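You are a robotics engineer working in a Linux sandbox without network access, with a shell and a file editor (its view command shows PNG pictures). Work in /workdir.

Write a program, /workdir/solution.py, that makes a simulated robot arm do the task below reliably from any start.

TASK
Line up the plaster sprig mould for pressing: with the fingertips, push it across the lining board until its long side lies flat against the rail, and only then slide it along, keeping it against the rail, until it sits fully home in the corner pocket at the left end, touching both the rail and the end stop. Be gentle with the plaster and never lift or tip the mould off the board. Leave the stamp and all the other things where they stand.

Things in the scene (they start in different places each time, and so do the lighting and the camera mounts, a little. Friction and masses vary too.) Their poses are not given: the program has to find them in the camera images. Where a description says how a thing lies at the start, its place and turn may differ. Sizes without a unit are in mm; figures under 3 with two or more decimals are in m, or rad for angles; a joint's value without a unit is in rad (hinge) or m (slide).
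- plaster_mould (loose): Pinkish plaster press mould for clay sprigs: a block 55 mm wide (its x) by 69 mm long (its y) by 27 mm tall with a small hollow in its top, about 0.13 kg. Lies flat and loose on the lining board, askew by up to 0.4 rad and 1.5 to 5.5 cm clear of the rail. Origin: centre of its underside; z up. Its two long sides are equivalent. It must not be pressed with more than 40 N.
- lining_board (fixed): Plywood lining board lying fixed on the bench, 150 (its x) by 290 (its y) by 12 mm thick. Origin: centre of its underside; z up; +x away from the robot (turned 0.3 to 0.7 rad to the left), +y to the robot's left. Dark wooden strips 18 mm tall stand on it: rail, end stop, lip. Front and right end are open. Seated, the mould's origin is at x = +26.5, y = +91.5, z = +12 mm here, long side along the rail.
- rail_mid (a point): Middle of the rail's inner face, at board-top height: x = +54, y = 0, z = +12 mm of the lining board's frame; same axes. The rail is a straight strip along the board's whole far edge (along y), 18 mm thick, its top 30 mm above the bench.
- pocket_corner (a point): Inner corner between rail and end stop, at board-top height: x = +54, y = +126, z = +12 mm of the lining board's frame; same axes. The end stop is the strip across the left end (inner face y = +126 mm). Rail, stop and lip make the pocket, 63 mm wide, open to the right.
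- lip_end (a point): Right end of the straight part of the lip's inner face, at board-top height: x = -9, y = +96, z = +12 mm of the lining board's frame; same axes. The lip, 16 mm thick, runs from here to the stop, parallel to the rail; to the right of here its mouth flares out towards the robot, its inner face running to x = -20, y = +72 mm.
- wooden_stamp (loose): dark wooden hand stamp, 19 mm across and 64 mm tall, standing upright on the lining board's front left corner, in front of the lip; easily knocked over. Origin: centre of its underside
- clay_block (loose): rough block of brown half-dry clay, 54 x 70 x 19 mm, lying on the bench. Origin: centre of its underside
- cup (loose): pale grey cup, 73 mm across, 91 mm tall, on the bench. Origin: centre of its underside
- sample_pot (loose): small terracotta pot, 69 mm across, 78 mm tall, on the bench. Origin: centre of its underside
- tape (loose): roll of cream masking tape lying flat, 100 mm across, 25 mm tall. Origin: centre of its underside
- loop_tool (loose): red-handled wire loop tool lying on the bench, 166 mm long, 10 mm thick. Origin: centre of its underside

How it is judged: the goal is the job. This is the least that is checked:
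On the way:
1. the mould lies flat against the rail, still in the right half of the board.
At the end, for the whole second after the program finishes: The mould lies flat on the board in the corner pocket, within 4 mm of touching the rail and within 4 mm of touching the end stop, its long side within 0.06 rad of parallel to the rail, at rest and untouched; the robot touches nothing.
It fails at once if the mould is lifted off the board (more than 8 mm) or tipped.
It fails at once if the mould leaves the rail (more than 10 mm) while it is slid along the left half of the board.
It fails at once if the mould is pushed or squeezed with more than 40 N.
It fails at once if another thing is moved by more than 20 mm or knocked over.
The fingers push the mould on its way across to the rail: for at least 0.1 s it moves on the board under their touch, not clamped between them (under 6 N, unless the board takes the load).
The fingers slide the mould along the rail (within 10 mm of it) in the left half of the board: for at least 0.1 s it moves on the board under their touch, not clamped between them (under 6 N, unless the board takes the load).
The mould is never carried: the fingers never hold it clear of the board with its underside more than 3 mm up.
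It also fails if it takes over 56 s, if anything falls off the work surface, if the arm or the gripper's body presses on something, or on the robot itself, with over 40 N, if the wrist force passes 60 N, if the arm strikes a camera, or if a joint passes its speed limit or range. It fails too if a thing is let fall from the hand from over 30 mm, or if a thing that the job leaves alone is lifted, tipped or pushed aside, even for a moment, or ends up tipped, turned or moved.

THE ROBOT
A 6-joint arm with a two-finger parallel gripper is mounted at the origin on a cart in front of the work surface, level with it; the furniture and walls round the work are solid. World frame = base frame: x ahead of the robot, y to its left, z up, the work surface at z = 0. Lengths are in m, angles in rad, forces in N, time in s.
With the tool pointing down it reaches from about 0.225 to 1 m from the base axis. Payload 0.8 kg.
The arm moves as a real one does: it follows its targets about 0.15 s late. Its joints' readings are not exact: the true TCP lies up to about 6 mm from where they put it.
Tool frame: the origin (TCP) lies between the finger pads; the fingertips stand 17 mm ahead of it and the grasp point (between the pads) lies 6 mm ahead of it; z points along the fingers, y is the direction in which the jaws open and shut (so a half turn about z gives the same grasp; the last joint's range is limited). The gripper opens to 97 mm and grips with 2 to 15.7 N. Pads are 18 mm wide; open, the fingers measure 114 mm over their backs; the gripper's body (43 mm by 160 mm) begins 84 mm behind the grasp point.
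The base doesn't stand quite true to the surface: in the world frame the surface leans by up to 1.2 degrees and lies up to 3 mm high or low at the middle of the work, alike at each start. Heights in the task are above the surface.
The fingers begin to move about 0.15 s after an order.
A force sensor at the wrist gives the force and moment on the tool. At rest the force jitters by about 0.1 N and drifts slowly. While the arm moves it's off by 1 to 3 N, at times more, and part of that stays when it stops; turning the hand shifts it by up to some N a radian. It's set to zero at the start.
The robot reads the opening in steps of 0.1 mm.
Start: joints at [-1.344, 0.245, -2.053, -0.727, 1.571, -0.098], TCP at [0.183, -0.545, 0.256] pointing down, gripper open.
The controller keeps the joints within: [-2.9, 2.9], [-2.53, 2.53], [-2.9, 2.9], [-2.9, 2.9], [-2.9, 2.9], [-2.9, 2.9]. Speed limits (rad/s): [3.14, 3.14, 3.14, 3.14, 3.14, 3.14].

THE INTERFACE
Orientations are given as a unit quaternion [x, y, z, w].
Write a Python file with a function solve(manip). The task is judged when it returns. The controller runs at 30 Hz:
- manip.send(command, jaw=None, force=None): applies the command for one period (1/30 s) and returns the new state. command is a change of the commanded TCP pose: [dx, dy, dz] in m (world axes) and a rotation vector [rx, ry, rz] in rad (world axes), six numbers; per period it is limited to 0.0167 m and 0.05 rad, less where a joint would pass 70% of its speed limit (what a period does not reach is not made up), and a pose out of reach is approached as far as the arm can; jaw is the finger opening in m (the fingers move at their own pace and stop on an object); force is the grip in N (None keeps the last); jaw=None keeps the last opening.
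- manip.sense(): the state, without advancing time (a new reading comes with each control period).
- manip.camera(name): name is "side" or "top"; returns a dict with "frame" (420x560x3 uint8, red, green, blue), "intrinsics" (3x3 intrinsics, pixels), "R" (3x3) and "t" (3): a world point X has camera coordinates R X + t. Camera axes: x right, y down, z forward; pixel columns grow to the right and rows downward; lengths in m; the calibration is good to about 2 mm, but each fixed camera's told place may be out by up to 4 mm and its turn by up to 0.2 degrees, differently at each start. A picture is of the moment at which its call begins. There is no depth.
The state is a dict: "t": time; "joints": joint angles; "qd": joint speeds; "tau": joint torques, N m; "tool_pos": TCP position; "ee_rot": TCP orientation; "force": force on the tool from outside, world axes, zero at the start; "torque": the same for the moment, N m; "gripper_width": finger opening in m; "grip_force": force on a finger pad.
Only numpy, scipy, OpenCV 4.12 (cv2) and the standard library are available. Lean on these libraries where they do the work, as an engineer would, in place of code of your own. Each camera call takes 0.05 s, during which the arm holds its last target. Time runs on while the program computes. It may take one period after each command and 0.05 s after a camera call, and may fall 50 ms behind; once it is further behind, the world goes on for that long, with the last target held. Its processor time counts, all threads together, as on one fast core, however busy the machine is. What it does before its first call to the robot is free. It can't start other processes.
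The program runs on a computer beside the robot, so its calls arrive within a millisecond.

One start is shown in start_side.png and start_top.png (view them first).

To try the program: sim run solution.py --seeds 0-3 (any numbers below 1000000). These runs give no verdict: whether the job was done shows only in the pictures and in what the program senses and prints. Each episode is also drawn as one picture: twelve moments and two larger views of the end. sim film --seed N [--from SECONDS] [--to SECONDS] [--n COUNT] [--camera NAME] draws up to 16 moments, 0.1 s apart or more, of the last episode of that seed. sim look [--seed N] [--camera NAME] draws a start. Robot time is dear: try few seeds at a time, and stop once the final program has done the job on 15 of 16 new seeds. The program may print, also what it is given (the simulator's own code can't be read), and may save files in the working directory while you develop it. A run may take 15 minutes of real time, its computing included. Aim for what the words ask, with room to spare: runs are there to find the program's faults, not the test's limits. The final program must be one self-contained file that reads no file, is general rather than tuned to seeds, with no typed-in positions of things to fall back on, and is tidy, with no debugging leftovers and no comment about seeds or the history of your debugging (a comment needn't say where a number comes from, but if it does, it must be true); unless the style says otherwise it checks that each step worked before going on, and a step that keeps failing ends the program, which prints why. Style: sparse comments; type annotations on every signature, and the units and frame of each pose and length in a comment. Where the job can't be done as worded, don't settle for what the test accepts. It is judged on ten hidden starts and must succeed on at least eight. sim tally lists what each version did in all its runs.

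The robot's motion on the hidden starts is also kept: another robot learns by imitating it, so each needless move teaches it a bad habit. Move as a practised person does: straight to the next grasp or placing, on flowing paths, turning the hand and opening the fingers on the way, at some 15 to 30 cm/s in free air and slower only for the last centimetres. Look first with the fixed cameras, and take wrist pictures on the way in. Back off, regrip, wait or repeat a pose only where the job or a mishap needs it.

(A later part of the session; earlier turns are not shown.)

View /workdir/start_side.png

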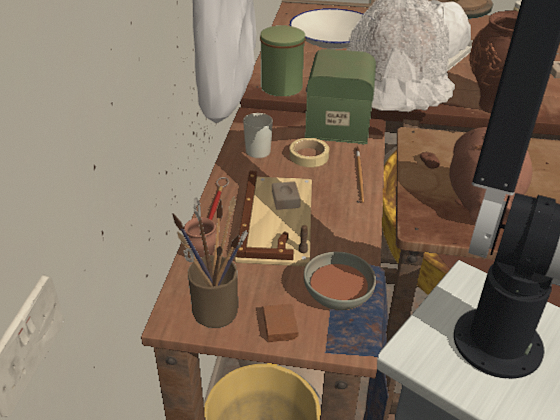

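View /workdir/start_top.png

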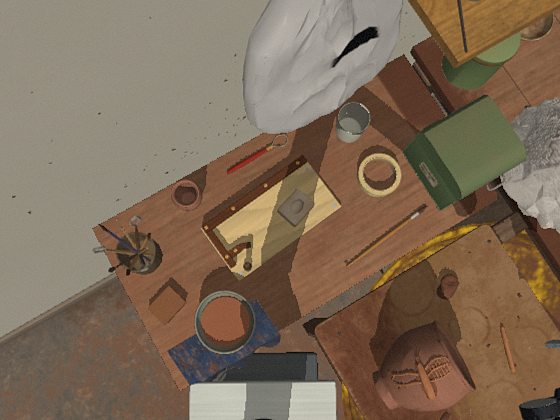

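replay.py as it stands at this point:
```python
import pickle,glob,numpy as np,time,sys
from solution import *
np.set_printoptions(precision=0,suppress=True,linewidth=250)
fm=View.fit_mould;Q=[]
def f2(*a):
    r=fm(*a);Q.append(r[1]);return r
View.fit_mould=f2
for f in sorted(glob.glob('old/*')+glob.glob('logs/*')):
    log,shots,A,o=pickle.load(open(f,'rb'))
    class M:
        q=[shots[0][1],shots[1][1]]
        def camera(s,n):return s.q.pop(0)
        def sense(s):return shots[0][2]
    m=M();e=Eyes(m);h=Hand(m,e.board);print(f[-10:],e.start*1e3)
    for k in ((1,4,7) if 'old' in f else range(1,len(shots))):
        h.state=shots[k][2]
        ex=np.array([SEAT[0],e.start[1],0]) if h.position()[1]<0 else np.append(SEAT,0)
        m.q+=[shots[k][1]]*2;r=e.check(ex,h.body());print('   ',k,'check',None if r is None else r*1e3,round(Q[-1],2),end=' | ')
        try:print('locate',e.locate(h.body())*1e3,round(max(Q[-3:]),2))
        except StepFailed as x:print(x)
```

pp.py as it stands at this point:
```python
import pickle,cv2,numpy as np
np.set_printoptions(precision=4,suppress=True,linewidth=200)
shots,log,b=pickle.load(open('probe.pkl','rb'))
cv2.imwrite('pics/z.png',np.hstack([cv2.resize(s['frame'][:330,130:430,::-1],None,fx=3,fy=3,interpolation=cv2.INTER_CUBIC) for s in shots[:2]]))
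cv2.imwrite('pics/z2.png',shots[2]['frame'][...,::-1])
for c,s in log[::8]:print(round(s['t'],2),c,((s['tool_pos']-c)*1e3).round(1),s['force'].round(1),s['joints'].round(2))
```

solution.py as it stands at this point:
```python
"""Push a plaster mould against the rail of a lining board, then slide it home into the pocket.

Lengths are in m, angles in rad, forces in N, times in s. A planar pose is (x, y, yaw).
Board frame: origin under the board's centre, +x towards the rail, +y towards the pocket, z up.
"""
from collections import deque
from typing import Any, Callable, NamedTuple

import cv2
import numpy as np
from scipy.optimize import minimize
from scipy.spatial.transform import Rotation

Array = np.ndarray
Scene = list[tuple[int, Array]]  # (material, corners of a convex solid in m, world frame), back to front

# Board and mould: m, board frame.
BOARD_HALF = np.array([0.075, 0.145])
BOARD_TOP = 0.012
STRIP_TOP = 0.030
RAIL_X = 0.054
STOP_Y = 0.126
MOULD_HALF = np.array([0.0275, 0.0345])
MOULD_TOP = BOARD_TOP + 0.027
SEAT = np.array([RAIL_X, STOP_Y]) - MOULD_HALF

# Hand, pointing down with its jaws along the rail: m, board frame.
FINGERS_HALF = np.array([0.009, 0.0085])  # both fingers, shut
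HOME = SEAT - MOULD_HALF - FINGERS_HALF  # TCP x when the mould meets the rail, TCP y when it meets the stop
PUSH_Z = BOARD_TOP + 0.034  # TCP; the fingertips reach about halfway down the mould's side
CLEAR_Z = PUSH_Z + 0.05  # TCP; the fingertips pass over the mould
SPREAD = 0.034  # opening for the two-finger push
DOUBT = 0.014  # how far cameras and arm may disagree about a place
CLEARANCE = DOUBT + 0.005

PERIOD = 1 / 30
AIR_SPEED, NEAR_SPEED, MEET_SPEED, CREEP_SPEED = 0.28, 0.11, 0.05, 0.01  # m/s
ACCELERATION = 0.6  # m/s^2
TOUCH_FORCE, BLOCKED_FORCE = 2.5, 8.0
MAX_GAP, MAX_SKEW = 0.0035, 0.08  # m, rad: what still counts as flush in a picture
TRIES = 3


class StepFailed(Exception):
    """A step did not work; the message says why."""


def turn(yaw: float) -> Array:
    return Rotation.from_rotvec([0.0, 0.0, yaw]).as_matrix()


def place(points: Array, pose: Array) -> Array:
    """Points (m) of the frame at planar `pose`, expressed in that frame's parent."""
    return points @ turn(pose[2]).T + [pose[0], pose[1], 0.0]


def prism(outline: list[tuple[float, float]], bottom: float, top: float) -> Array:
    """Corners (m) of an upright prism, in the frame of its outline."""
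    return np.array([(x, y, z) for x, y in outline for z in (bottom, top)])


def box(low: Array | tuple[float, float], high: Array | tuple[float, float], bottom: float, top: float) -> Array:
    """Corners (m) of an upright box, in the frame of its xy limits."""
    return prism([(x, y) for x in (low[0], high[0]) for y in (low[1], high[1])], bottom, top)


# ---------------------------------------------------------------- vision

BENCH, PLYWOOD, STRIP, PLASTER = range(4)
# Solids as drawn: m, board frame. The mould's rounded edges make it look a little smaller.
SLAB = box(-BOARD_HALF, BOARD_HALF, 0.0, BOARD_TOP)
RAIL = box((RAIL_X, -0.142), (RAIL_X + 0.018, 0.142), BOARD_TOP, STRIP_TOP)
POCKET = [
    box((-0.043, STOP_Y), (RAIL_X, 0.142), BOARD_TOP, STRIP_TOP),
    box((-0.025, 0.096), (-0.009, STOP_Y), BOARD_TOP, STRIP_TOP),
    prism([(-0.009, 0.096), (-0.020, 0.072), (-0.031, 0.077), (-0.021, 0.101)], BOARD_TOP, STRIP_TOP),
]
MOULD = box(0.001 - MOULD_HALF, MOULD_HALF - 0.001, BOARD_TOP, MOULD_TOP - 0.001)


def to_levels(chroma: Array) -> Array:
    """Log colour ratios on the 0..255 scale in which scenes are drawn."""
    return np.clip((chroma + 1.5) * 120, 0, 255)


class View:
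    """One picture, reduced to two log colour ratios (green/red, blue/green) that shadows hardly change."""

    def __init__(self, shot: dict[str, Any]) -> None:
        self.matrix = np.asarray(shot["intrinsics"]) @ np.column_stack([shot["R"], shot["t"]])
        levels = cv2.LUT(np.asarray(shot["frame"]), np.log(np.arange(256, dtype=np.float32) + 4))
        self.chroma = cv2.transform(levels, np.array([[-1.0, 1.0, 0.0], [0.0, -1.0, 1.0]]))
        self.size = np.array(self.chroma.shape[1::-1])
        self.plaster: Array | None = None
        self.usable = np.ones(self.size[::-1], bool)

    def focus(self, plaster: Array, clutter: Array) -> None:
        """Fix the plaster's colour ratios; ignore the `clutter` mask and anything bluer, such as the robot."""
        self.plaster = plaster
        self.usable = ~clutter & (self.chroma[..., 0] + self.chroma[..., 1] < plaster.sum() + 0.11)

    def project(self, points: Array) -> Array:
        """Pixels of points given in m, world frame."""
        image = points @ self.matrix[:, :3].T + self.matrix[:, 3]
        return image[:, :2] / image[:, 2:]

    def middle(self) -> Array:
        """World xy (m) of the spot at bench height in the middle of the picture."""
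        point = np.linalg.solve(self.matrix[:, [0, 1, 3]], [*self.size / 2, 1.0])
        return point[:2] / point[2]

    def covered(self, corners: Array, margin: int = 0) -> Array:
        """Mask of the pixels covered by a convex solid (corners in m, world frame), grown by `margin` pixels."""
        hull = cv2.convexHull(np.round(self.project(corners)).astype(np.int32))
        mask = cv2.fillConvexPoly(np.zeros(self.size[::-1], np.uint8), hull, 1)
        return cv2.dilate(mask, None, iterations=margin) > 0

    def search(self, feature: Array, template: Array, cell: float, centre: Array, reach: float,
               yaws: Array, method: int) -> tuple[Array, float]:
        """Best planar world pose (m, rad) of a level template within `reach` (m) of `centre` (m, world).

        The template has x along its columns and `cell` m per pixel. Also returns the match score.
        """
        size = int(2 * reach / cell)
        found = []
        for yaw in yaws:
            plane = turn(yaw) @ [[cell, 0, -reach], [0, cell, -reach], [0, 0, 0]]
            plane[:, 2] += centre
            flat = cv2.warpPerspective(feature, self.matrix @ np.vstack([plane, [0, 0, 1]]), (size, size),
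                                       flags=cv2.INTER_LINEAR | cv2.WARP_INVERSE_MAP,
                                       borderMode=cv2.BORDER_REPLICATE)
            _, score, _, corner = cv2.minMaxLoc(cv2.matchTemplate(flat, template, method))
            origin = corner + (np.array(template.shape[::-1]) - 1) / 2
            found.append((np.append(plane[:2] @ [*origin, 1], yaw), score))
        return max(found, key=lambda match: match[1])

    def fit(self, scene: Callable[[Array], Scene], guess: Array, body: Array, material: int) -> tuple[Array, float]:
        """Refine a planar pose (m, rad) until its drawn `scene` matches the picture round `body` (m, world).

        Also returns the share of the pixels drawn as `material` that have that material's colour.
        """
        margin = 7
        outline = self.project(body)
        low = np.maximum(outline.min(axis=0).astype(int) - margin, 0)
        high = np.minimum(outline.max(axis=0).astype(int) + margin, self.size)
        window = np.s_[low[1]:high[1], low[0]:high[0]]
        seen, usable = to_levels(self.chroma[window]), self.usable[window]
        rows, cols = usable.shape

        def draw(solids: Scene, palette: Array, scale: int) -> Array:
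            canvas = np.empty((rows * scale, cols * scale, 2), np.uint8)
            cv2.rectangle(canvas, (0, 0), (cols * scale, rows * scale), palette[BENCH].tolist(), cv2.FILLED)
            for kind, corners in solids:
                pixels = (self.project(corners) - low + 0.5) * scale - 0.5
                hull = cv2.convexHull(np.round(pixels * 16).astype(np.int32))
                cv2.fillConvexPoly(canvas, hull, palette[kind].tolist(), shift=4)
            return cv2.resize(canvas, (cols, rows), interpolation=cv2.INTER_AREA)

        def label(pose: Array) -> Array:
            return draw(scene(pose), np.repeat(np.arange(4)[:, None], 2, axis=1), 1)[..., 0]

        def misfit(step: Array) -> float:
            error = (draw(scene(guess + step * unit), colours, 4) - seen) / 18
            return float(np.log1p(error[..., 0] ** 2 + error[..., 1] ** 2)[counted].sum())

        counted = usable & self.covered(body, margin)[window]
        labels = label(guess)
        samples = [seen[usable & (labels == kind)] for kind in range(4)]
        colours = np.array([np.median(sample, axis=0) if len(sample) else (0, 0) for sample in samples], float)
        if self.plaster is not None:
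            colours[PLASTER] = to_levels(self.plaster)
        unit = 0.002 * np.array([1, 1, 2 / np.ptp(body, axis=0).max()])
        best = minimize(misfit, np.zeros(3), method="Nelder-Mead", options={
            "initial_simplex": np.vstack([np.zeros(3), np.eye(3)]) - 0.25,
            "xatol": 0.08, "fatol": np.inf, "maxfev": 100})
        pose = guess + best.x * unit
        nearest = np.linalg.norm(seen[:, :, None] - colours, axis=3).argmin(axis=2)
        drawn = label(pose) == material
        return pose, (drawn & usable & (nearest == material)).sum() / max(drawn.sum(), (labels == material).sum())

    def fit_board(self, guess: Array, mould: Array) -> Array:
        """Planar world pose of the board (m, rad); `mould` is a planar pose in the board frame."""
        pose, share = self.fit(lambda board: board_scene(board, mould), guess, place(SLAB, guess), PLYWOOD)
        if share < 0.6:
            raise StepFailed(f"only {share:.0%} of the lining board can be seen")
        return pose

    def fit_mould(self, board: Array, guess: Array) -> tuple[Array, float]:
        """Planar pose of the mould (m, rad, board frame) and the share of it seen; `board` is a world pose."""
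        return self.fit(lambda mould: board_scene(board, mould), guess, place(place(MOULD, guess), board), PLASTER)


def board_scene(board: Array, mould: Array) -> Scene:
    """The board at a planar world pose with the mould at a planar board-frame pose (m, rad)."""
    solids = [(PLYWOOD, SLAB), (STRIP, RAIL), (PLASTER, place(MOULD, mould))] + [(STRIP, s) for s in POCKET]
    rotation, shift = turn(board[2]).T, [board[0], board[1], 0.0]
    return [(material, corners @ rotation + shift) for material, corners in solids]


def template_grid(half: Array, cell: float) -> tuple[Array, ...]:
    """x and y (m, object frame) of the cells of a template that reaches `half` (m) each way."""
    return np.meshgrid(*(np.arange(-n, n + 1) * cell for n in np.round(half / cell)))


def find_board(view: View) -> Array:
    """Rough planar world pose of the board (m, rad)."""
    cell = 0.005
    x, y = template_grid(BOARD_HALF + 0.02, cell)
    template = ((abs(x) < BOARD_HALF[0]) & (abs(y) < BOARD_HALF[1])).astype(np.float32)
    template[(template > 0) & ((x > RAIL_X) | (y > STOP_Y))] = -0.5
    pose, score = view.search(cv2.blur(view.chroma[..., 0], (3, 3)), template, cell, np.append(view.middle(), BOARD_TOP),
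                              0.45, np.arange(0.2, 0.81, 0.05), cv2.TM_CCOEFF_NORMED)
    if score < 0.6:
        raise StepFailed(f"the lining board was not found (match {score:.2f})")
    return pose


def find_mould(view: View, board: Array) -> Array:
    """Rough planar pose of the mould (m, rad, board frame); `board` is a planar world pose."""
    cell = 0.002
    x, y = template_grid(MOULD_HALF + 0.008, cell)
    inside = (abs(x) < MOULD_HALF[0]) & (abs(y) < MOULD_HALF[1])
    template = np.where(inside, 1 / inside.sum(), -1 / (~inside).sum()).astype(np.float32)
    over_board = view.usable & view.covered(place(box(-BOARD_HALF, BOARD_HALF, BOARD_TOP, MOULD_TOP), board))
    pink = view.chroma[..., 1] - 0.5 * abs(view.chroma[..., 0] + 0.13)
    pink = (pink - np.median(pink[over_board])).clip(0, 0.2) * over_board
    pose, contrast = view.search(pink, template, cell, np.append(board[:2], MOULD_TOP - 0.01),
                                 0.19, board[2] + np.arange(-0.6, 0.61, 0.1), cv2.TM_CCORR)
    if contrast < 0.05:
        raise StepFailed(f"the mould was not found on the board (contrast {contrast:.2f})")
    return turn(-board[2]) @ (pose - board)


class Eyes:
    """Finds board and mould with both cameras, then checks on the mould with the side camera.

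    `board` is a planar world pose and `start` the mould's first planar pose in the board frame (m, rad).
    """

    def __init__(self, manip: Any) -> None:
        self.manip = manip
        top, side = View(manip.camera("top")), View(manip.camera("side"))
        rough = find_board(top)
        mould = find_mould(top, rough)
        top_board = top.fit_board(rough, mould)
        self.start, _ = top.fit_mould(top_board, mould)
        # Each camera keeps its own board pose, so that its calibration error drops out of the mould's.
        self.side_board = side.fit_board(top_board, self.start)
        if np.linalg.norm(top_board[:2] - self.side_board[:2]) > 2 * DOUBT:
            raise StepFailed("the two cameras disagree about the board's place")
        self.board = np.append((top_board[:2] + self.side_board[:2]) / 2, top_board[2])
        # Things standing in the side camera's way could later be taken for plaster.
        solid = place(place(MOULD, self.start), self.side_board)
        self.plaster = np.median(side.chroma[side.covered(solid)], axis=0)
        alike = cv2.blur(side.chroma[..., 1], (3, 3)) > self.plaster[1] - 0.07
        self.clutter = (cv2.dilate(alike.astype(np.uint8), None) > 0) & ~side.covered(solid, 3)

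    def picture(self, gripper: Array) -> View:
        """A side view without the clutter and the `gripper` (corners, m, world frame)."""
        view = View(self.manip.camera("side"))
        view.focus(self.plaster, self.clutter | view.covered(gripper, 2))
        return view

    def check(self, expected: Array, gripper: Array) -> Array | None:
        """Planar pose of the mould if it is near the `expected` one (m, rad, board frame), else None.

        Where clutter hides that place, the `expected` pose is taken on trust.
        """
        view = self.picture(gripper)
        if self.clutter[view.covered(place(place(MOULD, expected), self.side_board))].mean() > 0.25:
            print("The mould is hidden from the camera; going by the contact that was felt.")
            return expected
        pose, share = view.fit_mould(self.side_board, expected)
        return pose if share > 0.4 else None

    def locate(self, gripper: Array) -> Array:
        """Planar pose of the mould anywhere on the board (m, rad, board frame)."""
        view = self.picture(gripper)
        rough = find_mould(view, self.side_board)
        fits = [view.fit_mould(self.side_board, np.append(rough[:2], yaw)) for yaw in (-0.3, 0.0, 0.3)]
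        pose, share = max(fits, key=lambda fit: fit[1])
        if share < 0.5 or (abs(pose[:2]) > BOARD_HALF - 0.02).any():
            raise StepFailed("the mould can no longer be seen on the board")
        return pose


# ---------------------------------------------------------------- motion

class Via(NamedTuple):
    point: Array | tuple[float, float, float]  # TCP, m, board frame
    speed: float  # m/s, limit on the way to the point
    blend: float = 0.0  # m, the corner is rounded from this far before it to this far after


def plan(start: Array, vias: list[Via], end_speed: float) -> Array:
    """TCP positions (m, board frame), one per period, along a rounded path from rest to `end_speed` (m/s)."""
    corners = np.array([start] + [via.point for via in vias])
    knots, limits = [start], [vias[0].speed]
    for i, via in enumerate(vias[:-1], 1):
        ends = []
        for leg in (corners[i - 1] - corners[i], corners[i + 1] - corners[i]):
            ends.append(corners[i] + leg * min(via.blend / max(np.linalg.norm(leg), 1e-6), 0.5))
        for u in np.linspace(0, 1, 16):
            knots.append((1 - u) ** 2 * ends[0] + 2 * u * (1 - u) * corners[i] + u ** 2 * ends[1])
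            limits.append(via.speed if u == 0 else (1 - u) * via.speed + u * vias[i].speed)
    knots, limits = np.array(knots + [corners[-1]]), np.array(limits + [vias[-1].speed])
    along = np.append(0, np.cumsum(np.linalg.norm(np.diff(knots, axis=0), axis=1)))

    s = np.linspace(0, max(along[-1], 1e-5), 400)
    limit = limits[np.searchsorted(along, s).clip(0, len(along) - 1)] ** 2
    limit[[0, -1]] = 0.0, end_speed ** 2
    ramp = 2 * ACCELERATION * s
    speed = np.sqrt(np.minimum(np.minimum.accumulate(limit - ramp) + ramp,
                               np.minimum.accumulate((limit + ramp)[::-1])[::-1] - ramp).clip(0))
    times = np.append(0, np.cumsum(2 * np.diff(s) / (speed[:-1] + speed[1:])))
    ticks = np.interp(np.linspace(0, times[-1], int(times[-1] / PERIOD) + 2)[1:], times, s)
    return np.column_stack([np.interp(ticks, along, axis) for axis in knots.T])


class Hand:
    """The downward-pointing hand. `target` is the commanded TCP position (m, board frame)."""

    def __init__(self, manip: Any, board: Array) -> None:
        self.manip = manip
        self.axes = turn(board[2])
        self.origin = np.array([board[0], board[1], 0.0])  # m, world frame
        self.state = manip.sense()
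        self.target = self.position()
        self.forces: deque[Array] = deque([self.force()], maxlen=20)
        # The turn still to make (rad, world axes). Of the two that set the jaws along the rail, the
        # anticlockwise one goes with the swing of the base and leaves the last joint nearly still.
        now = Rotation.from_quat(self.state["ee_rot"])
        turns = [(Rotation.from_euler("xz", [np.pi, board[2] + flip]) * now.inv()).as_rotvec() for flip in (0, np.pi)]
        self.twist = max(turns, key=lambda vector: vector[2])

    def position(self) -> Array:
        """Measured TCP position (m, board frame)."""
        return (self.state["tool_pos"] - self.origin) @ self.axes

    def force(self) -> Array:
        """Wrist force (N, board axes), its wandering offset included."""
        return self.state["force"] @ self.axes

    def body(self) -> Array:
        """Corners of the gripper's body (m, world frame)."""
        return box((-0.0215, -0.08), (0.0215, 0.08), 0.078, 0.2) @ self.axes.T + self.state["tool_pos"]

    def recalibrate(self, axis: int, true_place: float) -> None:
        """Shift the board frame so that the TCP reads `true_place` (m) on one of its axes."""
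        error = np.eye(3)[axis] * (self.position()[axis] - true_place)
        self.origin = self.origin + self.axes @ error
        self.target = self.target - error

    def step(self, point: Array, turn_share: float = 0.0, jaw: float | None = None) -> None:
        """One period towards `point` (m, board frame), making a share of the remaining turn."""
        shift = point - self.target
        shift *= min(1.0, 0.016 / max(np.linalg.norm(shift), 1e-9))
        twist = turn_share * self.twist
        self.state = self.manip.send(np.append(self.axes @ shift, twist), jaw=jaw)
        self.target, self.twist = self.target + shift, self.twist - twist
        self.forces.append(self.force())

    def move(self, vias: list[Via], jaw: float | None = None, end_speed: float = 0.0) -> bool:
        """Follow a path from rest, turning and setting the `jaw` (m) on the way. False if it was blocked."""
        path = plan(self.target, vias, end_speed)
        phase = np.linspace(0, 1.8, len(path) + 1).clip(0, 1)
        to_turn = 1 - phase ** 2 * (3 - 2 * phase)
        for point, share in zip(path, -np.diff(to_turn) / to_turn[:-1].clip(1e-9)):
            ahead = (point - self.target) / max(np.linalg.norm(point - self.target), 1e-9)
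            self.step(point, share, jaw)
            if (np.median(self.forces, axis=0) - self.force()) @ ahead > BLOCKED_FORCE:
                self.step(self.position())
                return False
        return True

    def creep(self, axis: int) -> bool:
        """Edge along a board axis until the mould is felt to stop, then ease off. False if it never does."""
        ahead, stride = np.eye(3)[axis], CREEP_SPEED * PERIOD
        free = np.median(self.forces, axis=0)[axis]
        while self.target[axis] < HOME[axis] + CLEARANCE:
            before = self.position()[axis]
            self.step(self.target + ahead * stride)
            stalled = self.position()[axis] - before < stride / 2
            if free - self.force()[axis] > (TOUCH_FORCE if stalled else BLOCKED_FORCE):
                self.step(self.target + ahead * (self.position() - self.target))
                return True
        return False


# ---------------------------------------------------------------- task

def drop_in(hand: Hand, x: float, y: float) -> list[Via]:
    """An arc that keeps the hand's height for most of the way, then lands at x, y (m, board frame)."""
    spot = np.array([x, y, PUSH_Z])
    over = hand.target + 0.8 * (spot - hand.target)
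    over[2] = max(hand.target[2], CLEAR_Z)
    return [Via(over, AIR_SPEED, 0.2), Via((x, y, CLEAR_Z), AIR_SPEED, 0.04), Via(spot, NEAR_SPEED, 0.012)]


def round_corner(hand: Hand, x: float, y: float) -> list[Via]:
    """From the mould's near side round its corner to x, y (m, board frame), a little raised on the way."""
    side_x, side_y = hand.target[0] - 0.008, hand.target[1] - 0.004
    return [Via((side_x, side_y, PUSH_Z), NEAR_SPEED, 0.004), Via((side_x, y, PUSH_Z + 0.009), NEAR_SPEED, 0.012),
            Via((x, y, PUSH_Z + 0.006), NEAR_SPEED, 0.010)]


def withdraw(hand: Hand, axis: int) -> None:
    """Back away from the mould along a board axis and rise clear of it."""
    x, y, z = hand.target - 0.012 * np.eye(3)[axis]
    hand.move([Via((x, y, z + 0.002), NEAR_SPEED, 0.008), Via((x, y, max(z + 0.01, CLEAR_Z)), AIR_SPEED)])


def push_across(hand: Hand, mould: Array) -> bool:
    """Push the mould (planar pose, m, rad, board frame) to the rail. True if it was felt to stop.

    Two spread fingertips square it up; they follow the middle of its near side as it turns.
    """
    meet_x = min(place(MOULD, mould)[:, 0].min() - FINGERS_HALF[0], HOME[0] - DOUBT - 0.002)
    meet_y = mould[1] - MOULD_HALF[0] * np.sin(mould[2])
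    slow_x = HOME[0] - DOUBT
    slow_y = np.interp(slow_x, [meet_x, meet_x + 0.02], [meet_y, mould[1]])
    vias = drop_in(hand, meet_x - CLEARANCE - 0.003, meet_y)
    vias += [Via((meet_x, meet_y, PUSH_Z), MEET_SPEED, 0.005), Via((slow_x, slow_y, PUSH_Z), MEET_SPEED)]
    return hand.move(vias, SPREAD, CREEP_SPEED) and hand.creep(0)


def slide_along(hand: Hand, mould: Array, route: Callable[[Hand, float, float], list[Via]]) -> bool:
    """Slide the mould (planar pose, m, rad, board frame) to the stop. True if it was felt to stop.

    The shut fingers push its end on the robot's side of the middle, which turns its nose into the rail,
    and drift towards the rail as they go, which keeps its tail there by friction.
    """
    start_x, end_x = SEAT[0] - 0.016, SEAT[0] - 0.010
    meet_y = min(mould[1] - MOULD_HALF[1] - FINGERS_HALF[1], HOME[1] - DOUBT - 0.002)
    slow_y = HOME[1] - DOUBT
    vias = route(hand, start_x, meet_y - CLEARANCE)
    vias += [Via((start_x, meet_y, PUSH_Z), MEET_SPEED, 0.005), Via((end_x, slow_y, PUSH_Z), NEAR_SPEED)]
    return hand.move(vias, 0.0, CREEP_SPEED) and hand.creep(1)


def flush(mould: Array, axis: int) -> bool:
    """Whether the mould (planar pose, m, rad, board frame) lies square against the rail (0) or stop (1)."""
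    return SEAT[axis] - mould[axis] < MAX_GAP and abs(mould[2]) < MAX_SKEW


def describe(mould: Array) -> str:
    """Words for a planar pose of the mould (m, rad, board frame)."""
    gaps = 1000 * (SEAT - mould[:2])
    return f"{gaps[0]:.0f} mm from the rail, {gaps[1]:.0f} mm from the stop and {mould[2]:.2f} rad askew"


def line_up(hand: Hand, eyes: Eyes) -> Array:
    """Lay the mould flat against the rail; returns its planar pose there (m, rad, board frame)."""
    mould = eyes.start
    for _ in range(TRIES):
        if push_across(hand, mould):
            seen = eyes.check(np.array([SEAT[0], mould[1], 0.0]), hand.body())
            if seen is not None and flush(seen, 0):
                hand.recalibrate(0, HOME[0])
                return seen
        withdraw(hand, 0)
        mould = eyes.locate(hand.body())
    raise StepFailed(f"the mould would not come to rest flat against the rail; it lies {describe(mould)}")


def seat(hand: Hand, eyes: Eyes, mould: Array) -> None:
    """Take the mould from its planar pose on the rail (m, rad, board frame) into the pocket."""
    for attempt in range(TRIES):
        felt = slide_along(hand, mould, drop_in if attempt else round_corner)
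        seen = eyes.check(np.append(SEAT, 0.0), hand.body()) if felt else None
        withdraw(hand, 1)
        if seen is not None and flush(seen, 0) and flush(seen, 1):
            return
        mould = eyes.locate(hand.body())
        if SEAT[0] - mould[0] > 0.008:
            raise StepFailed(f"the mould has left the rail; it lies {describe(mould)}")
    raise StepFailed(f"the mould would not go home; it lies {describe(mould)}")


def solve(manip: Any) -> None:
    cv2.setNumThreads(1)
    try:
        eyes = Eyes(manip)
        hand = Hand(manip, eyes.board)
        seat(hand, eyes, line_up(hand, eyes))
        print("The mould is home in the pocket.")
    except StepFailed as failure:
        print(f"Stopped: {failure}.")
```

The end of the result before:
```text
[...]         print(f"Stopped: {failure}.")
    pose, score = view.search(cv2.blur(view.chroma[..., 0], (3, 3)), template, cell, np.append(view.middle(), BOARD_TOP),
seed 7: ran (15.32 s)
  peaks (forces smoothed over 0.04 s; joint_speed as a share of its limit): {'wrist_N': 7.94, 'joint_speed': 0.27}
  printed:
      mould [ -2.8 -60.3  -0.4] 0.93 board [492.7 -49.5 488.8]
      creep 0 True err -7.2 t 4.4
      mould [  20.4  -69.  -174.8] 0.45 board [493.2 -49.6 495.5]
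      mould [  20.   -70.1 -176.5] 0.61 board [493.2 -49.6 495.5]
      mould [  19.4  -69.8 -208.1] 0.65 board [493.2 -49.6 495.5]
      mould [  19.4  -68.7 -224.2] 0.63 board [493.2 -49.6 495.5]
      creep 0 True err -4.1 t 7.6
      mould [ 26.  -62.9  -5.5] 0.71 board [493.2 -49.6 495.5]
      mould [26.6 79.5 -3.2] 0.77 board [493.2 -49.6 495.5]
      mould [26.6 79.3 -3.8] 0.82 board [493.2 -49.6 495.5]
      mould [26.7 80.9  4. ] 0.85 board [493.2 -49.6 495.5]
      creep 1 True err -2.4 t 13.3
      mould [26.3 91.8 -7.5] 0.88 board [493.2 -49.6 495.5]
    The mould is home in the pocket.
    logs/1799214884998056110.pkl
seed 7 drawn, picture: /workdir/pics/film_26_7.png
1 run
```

```bash
cd /workdir; python3 - <<'E'
import pickle,glob,cv2,numpy as np
from solution import *
np.set_printoptions(precision=1,suppress=True)
log=pickle.load(open(sorted(glob.glob('logs/*'))[0],'rb'))[0]
print('grip',max(s['grip_force'] for d,s in log),'max twist',max(np.linalg.norm(d[3:]) for f in glob.glob('logs/*') for d,s in pickle.load(open(f,'rb'))[0]))
E1=[];E2=[]
for f in sorted(glob.glob('data/*.pkl')):
    d=pickle.load(open(f,'rb'))
    class M:
        def camera(s,n):return d[n]
    e=Eyes(M());v=View(d['side']);ref=v.fit_board(e.side_board,e.start)
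    for a in np.arange(6)*np.pi/3:
        g=ref+[.02*np.cos(a),.02*np.sin(a),0]
        p,_=v.fit(lambda b:board_scene(b,e.start),g,place(SLAB,g),PLYWOOD);E1.append(np.linalg.norm((p-ref)[:2])*1e3)
        p,_=v.fit(lambda b:board_scene(b,e.start),p,place(SLAB,p),PLYWOOD);E2.append(np.linalg.norm((p-ref)[:2])*1e3)
print(np.sort(E1)[-8:],np.sort(E2)[-8:])
for cam in('top','side'):
    Q=[]
    for f in sorted(glob.glob(f'looks/*{cam}.png'))+[f'start_{cam}.png']:
        v=View(dict(d[cam],frame=cv2.imread(f)[...,::-1].copy()));b=find_board(v);m=find_mould(v,b)
        Q.append(v.fit(lambda p:board_scene(p,m),b,place(SLAB,b),PLYWOOD)[1]*100)
    print(cam,np.sort(Q)[:6])
E
```

```text
grip 3.2660734685487114 max twist 0.04637968910256033
[ 1.5  1.7  1.9  2.1  3.6  3.7  8.3 12.9] [0.4 0.4 0.4 0.5 0.5 0.6 0.7 1. ]
top [88.  90.  91.1 91.2 91.2 92.1]
side [76.  76.8 77.1 78.2 81.5 82.1]
```

```bash
cd /workdir; python3 - <<'E'
s=open('solution.py').read()
def R(a,b):
    global s
    assert a in s,a
    s=s.replace(a,b)
R('''        pose, share = self.fit(lambda board: board_scene(board, mould), guess, place(SLAB, guess), PLYWOOD)
        if share < 0.6:
''','''        pose = guess
        for _ in range(2):  # the second pass compares a better centred window
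            pose, share = self.fit(lambda board: board_scene(board, mould), pose, place(SLAB, pose), PLYWOOD)
        if share < 0.45:
''')
R('''    pose, score = view.search(cv2.blur(view.chroma[..., 0], (3, 3)), template, cell, np.append(view.middle(), BOARD_TOP),
''','''    yellow = cv2.blur(view.chroma[..., 0], (3, 3))
    pose, score = view.search(yellow, template, cell, np.append(view.middle(), BOARD_TOP),
''')
R("SPREAD = 0.034  # opening for the two-finger push","SPREAD, SHUT = 0.034, 0.001  # openings for the push across and for the slide")
R("hand.move(vias, 0.0, CREEP_SPEED)","hand.move(vias, SHUT, CREEP_SPEED)")
R('''        shift = point - self.target
        shift *= min(1.0, 0.016 / max(np.linalg.norm(shift), 1e-9))
        twist = turn_share * self.twist
''','''        shift, twist = capped(point - self.target, MAX_SHIFT), capped(turn_share * self.twist, MAX_TWIST)
''')
R("-np.diff(to_turn) / to_turn[:-1].clip(1e-9)","1 - to_turn[1:] / to_turn[:-1].clip(1e-9)")
R('''class Hand:''','''def capped(vector: Array, limit: float) -> Array:
    return vector * limit / max(np.linalg.norm(vector), limit)


class Hand:''')
R("PERIOD = 1 / 30\n","PERIOD = 1 / 30\nMAX_SHIFT, MAX_TWIST = 0.016, 0.048  # m, rad per period, just inside the controller's limits\n")
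R("TOUCH_FORCE, BLOCKED_FORCE = 2.5, 8.0","TOUCH_FORCE, BLOCKED_FORCE = 2.5, 8.0  # N, against the motion")
R('''def turn(yaw: float) -> Array:
''','''def turn(yaw: float) -> Array:
    """Rotation matrix for `yaw` (rad) about z."""
''')
R('''        """A side view without''','''        """A side view without''')
R('''        Where clutter hides that place, the `expected` pose is taken on trust.
''','''        Where clutter hides that place, `expected` is taken on trust. `gripper`: corners, m, world frame.
''')
R('''anywhere on the board (m, rad, board frame)."""''','''anywhere on the board (m, rad, board frame); `gripper` as for `check`."""''')
R('''        pose, share = view.fit_mould(self.side_board, expected)
        return pose''','''        pose, share = view.fit_mould(self.side_board, expected)
        return pose''')
R('''    s = np.linspace(0, max''','''    # The fastest speeds along the path that keep to the limits and to ACCELERATION.
    s = np.linspace(0, max''')
R('''        view = self.picture(gripper)
        if self.clutter[''','''        view = self.picture(gripper)
        if self.clutter[''')
open('solution.py','w').write(s)
E
awk 'length>120' solution.py; python3 replay.py | tail -12; sim run solution.py --seeds 1000-1003
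```

```text
590526.pkl [ -6. -45. 185.]
    1 check [ -7. -45. 181.] 0.7 | locate [ -6. -45. 191.] 0.89
    4 check [ 25. -47. -17.] 0.7 | locate [ 25. -46. -12.] 0.73
    7 check [25. 94. -3.] 0.92 | locate [25. 93.  2.] 0.95
602690.pkl [-20. -71. -79.]
    1 check None 0.24 | locate [-20. -73. -80.] 0.92
    4 check [ 27. -73.  16.] 0.87 | locate [ 27. -73.  15.] 0.84
    7 check [ 27.  93. -13.] 0.95 | locate [ 27.  93. -12.] 0.99
508840.pkl [ -13.  -55. -356.]
    1 check [ -18.  -48. 1207.] 0.65 | locate [ -12.  -56. -325.] 0.91
    4 check [ 26. -55. -16.] 0.68 | locate [ 26. -56. -18.] 0.7
    7 check [25. 92.  2.] 0.86 | locate [26. 92. 10.] 0.82
seed 1000: ran (11.26 s, 0.06 s of it while the program computed)
  peaks (forces smoothed over 0.04 s; joint_speed as a share of its limit): {'wrist_N': 9.16, 'joint_speed': 0.25}
  printed:
    The mould is home in the pocket.
seed 1001: ran (12.26 s, 0.06 s of it while the program computed)
  peaks (forces smoothed over 0.04 s; joint_speed as a share of its limit): {'wrist_N': 6.96, 'joint_speed': 0.24}
  printed:
    The mould is home in the pocket.
seed 1002: ran (11.4 s, 0.07 s of it while the program computed)
  peaks (forces smoothed over 0.04 s; joint_speed as a share of its limit): {'wrist_N': 8.31, 'joint_speed': 0.25}
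  printed:
    The mould is home in the pocket.
seed 1003: ran (11.02 s, 0.06 s of it while the program computed)
  peaks (forces smoothed over 0.04 s; joint_speed as a share of its limit): {'wrist_N': 7.71, 'joint_speed': 0.27}
  printed:
    The mould is home in the pocket.
seed 1000 drawn, picture: /workdir/pics/film_30_1000.png
seed 1001 drawn, picture: /workdir/pics/film_30_1001.png
seed 1002 drawn, picture: /workdir/pics/film_30_1002.png
seed 1003 drawn, picture: /workdir/pics/film_30_1003.png
4 run
```

```bash
cd /workdir; sim film --seed 1001 --from 4.5 --to 12.2 --n 16 --camera side
```

View /workdir/pics/film_30_1001.png

```text
picture: /workdir/pics/part_0_1001.png
```

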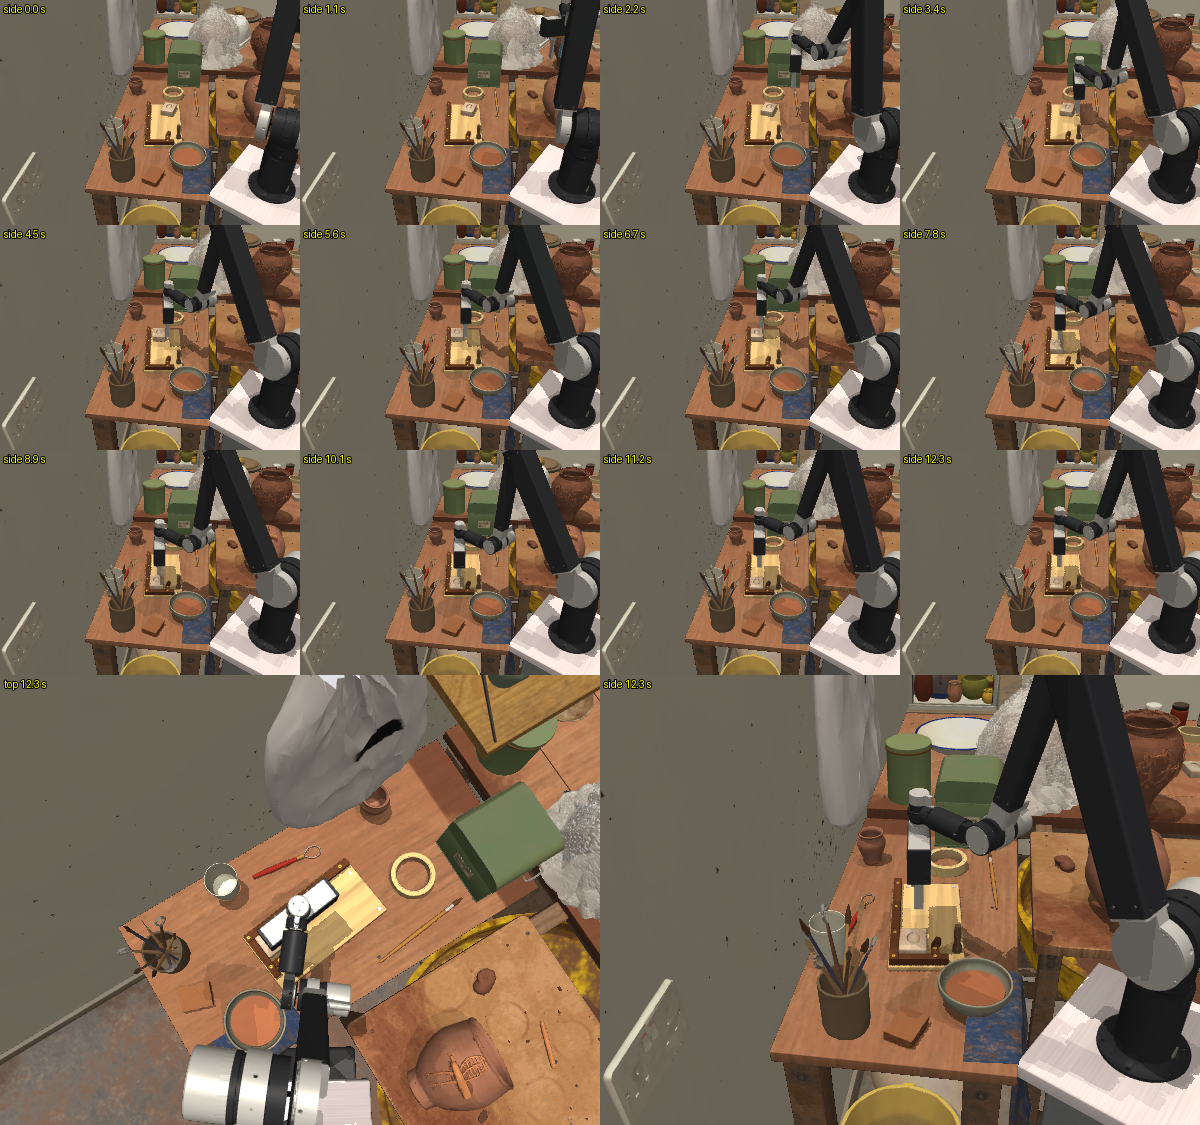

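View /workdir/pics/part_0_1001.png

```bash
cd /workdir; sim run solution.py --seeds 1004-1009 | grep -v drawn
```

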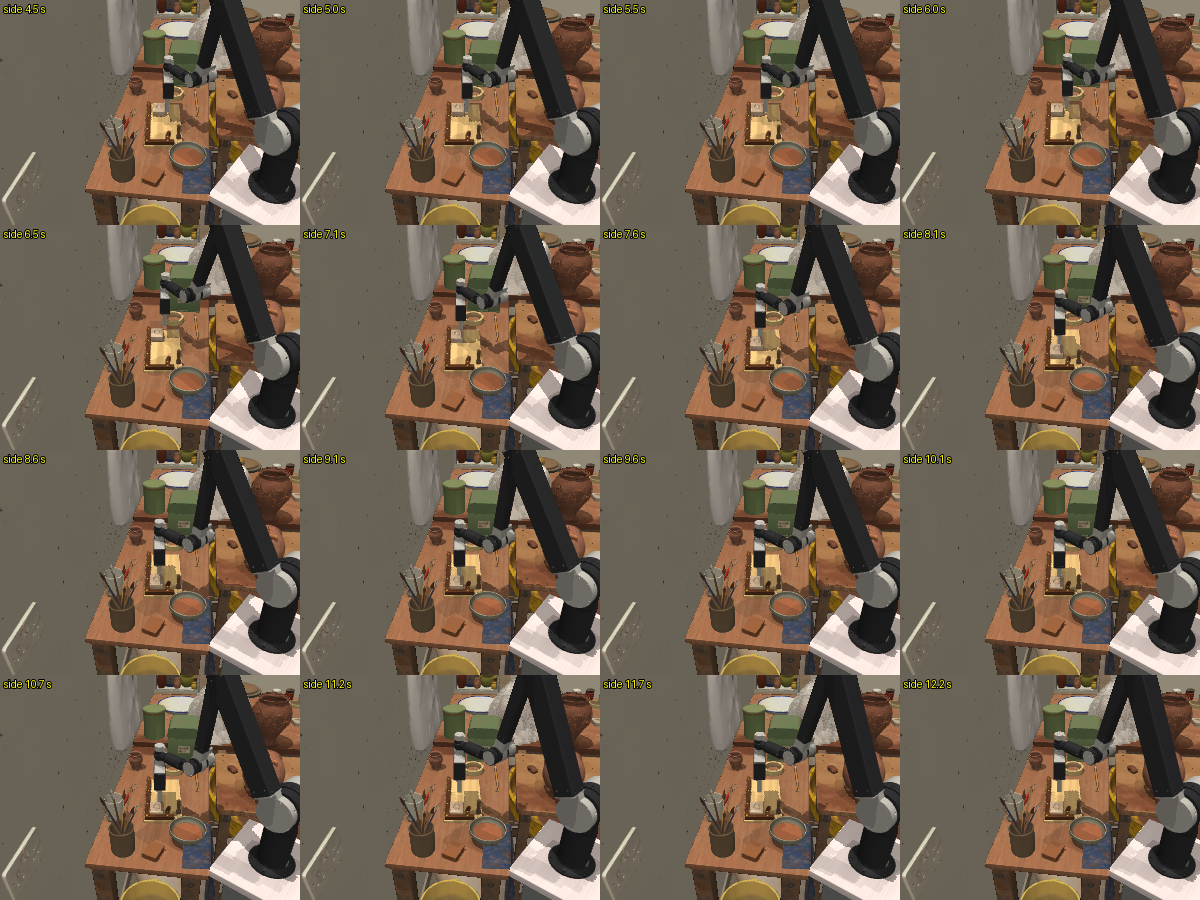

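```text
seed 1004: ran (12.43 s, 0.07 s of it while the program computed)
  peaks (forces smoothed over 0.04 s; joint_speed as a share of its limit): {'wrist_N': 7.68, 'joint_speed': 0.24}
  printed:
    The mould is home in the pocket.
seed 1005: ran (11.13 s, 0.07 s of it while the program computed)
  peaks (forces smoothed over 0.04 s; joint_speed as a share of its limit): {'wrist_N': 9.51, 'joint_speed': 0.26}
  printed:
    The mould is home in the pocket.
seed 1006: ran (10.69 s, 0.06 s of it while the program computed)
  peaks (forces smoothed over 0.04 s; joint_speed as a share of its limit): {'wrist_N': 10.07, 'joint_speed': 0.24}
  printed:
    The mould is home in the pocket.
seed 1007: ran (11.36 s, 0.06 s of it while the program computed)
  peaks (forces smoothed over 0.04 s; joint_speed as a share of its limit): {'wrist_N': 8.64, 'joint_speed': 0.25}
  printed:
    The mould is home in the pocket.
seed 1008: ran (11.52 s, 0.06 s of it while the program computed)
  peaks (forces smoothed over 0.04 s; joint_speed as a share of its limit): {'wrist_N': 7.3, 'joint_speed': 0.28}
  printed:
    The mould is home in the pocket.
seed 1009: ran (11.15 s, 0.05 s of it while the program computed)
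  peaks (forces smoothed over 0.04 s; joint_speed as a share of its limit): {'wrist_N': 9.18, 'joint_speed': 0.24}
  printed:
    The mould is home in the pocket.
6 run
```

```bash
cd /workdir; sim run solution.py --seeds 1010-1015 | grep -v drawn; sim tally; python3 - <<'E'
import cv2,glob,numpy as np
ims=[]
for s in range(1000,1016):
    im=cv2.imread(glob.glob(f'pics/film_*_{s}.png')[0])[675+170:675+320,600+220:600+390]
    im=cv2.resize(im,None,fx=2.5,fy=2.5,interpolation=cv2.INTER_CUBIC);cv2.putText(im,str(s),(4,18),0,.6,(0,255,255),2);ims.append(im)
cv2.imwrite('pics/z.png',np.vstack([np.hstack(ims[i:i+4]) for i in range(0,16,4)]))
E
```

View /workdir/pics/z.png

```text
seed 1010: ran (10.88 s, 0.05 s of it while the program computed)
  peaks (forces smoothed over 0.04 s; joint_speed as a share of its limit): {'wrist_N': 7.24, 'joint_speed': 0.29}
  printed:
    The mould is hidden from the camera; going by the contact that was felt.
    The mould is home in the pocket.
seed 1011: ran (11.77 s, 0.07 s of it while the program computed)
  peaks (forces smoothed over 0.04 s; joint_speed as a share of its limit): {'wrist_N': 8.3, 'joint_speed': 0.21}
  printed:
    The mould is home in the pocket.
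seed 1012: ran (11.54 s, 0.07 s of it while the program computed)
  peaks (forces smoothed over 0.04 s; joint_speed as a share of its limit): {'wrist_N': 7.4, 'joint_speed': 0.24}
  printed:
    The mould is home in the pocket.
seed 1013: ran (11.22 s, 0.06 s of it while the program computed)
  peaks (forces smoothed over 0.04 s; joint_speed as a share of its limit): {'wrist_N': 9.69, 'joint_speed': 0.25}
  printed:
    The mould is home in the pocket.
seed 1014: ran (11.65 s, 0.05 s of it while the program computed)
  peaks (forces smoothed over 0.04 s; joint_speed as a share of its limit): {'wrist_N': 8.43, 'joint_speed': 0.29}
  printed:
    The mould is home in the pocket.
seed 1015: ran (11.28 s, 0.05 s of it while the program computed)
  peaks (forces smoothed over 0.04 s; joint_speed as a share of its limit): {'wrist_N': 8.65, 'joint_speed': 0.26}
  printed:
    The mould is home in the pocket.
6 run
version 1, grab.py: 2 runs, on seeds 0-1; peak wrist force 0 N, highest fall 0 mm, largest shift of a thing to be left alone 0 mm
version 2, grab.py: 10 runs, on seeds 2-11; peak wrist force 0 N, highest fall 0 mm, largest shift of a thing to be left alone 0 mm
version 3, probe.py: 1 runs, on seeds 0; peak wrist force 32 N, highest fall 0 mm, largest shift of a thing to be left alone 0 mm
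version 4, dev.py: 3 runs, on seeds 0-2; peak wrist force 0 N, highest fall 0 mm, largest shift of a thing to be left alone 0 mm
version 5, dev.py: 3 runs, on seeds 0-2; peak wrist force 33 N, highest fall 0 mm, largest shift of a thing to be left alone 0 mm
version 6, dev.py: 4 runs, on seeds 5,111,140,145; peak wrist force 10 N, highest fall 0 mm, largest shift of a thing to be left alone 0 mm
version 7, dev.py: 2 runs, on seeds 7,10; peak wrist force 8 N, highest fall 0 mm, largest shift of a thing to be left alone 0 mm
version 8, dev.py: 1 runs, on seeds 7; peak wrist force 8 N, highest fall 0 mm, largest shift of a thing to be left alone 0 mm
version 9, solution.py as it stands: 16 runs, on seeds 1000-1015; peak wrist force 10 N, highest fall 0 mm, largest shift of a thing to be left alone 0 mm
```

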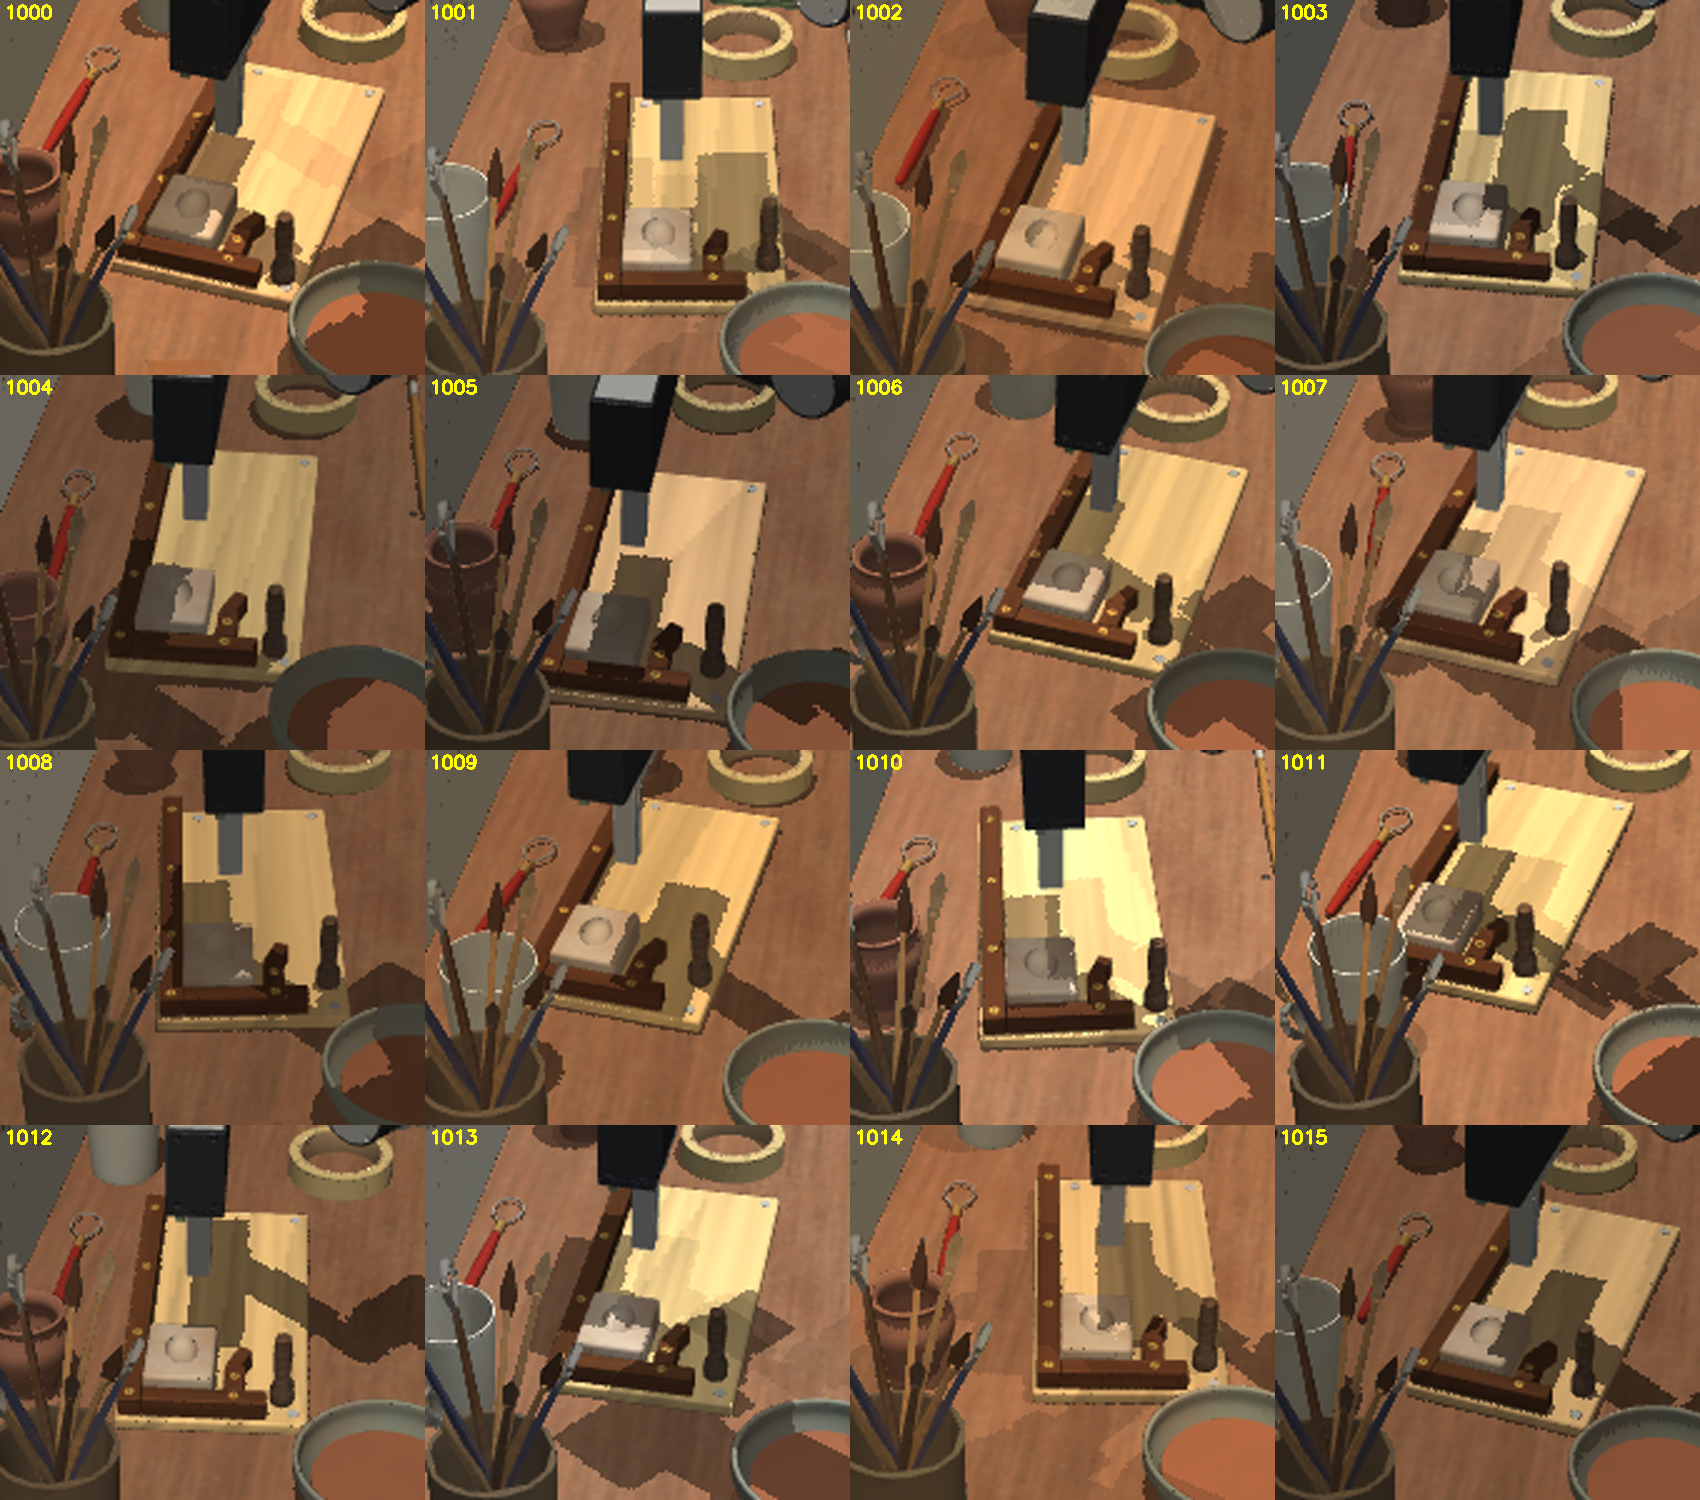

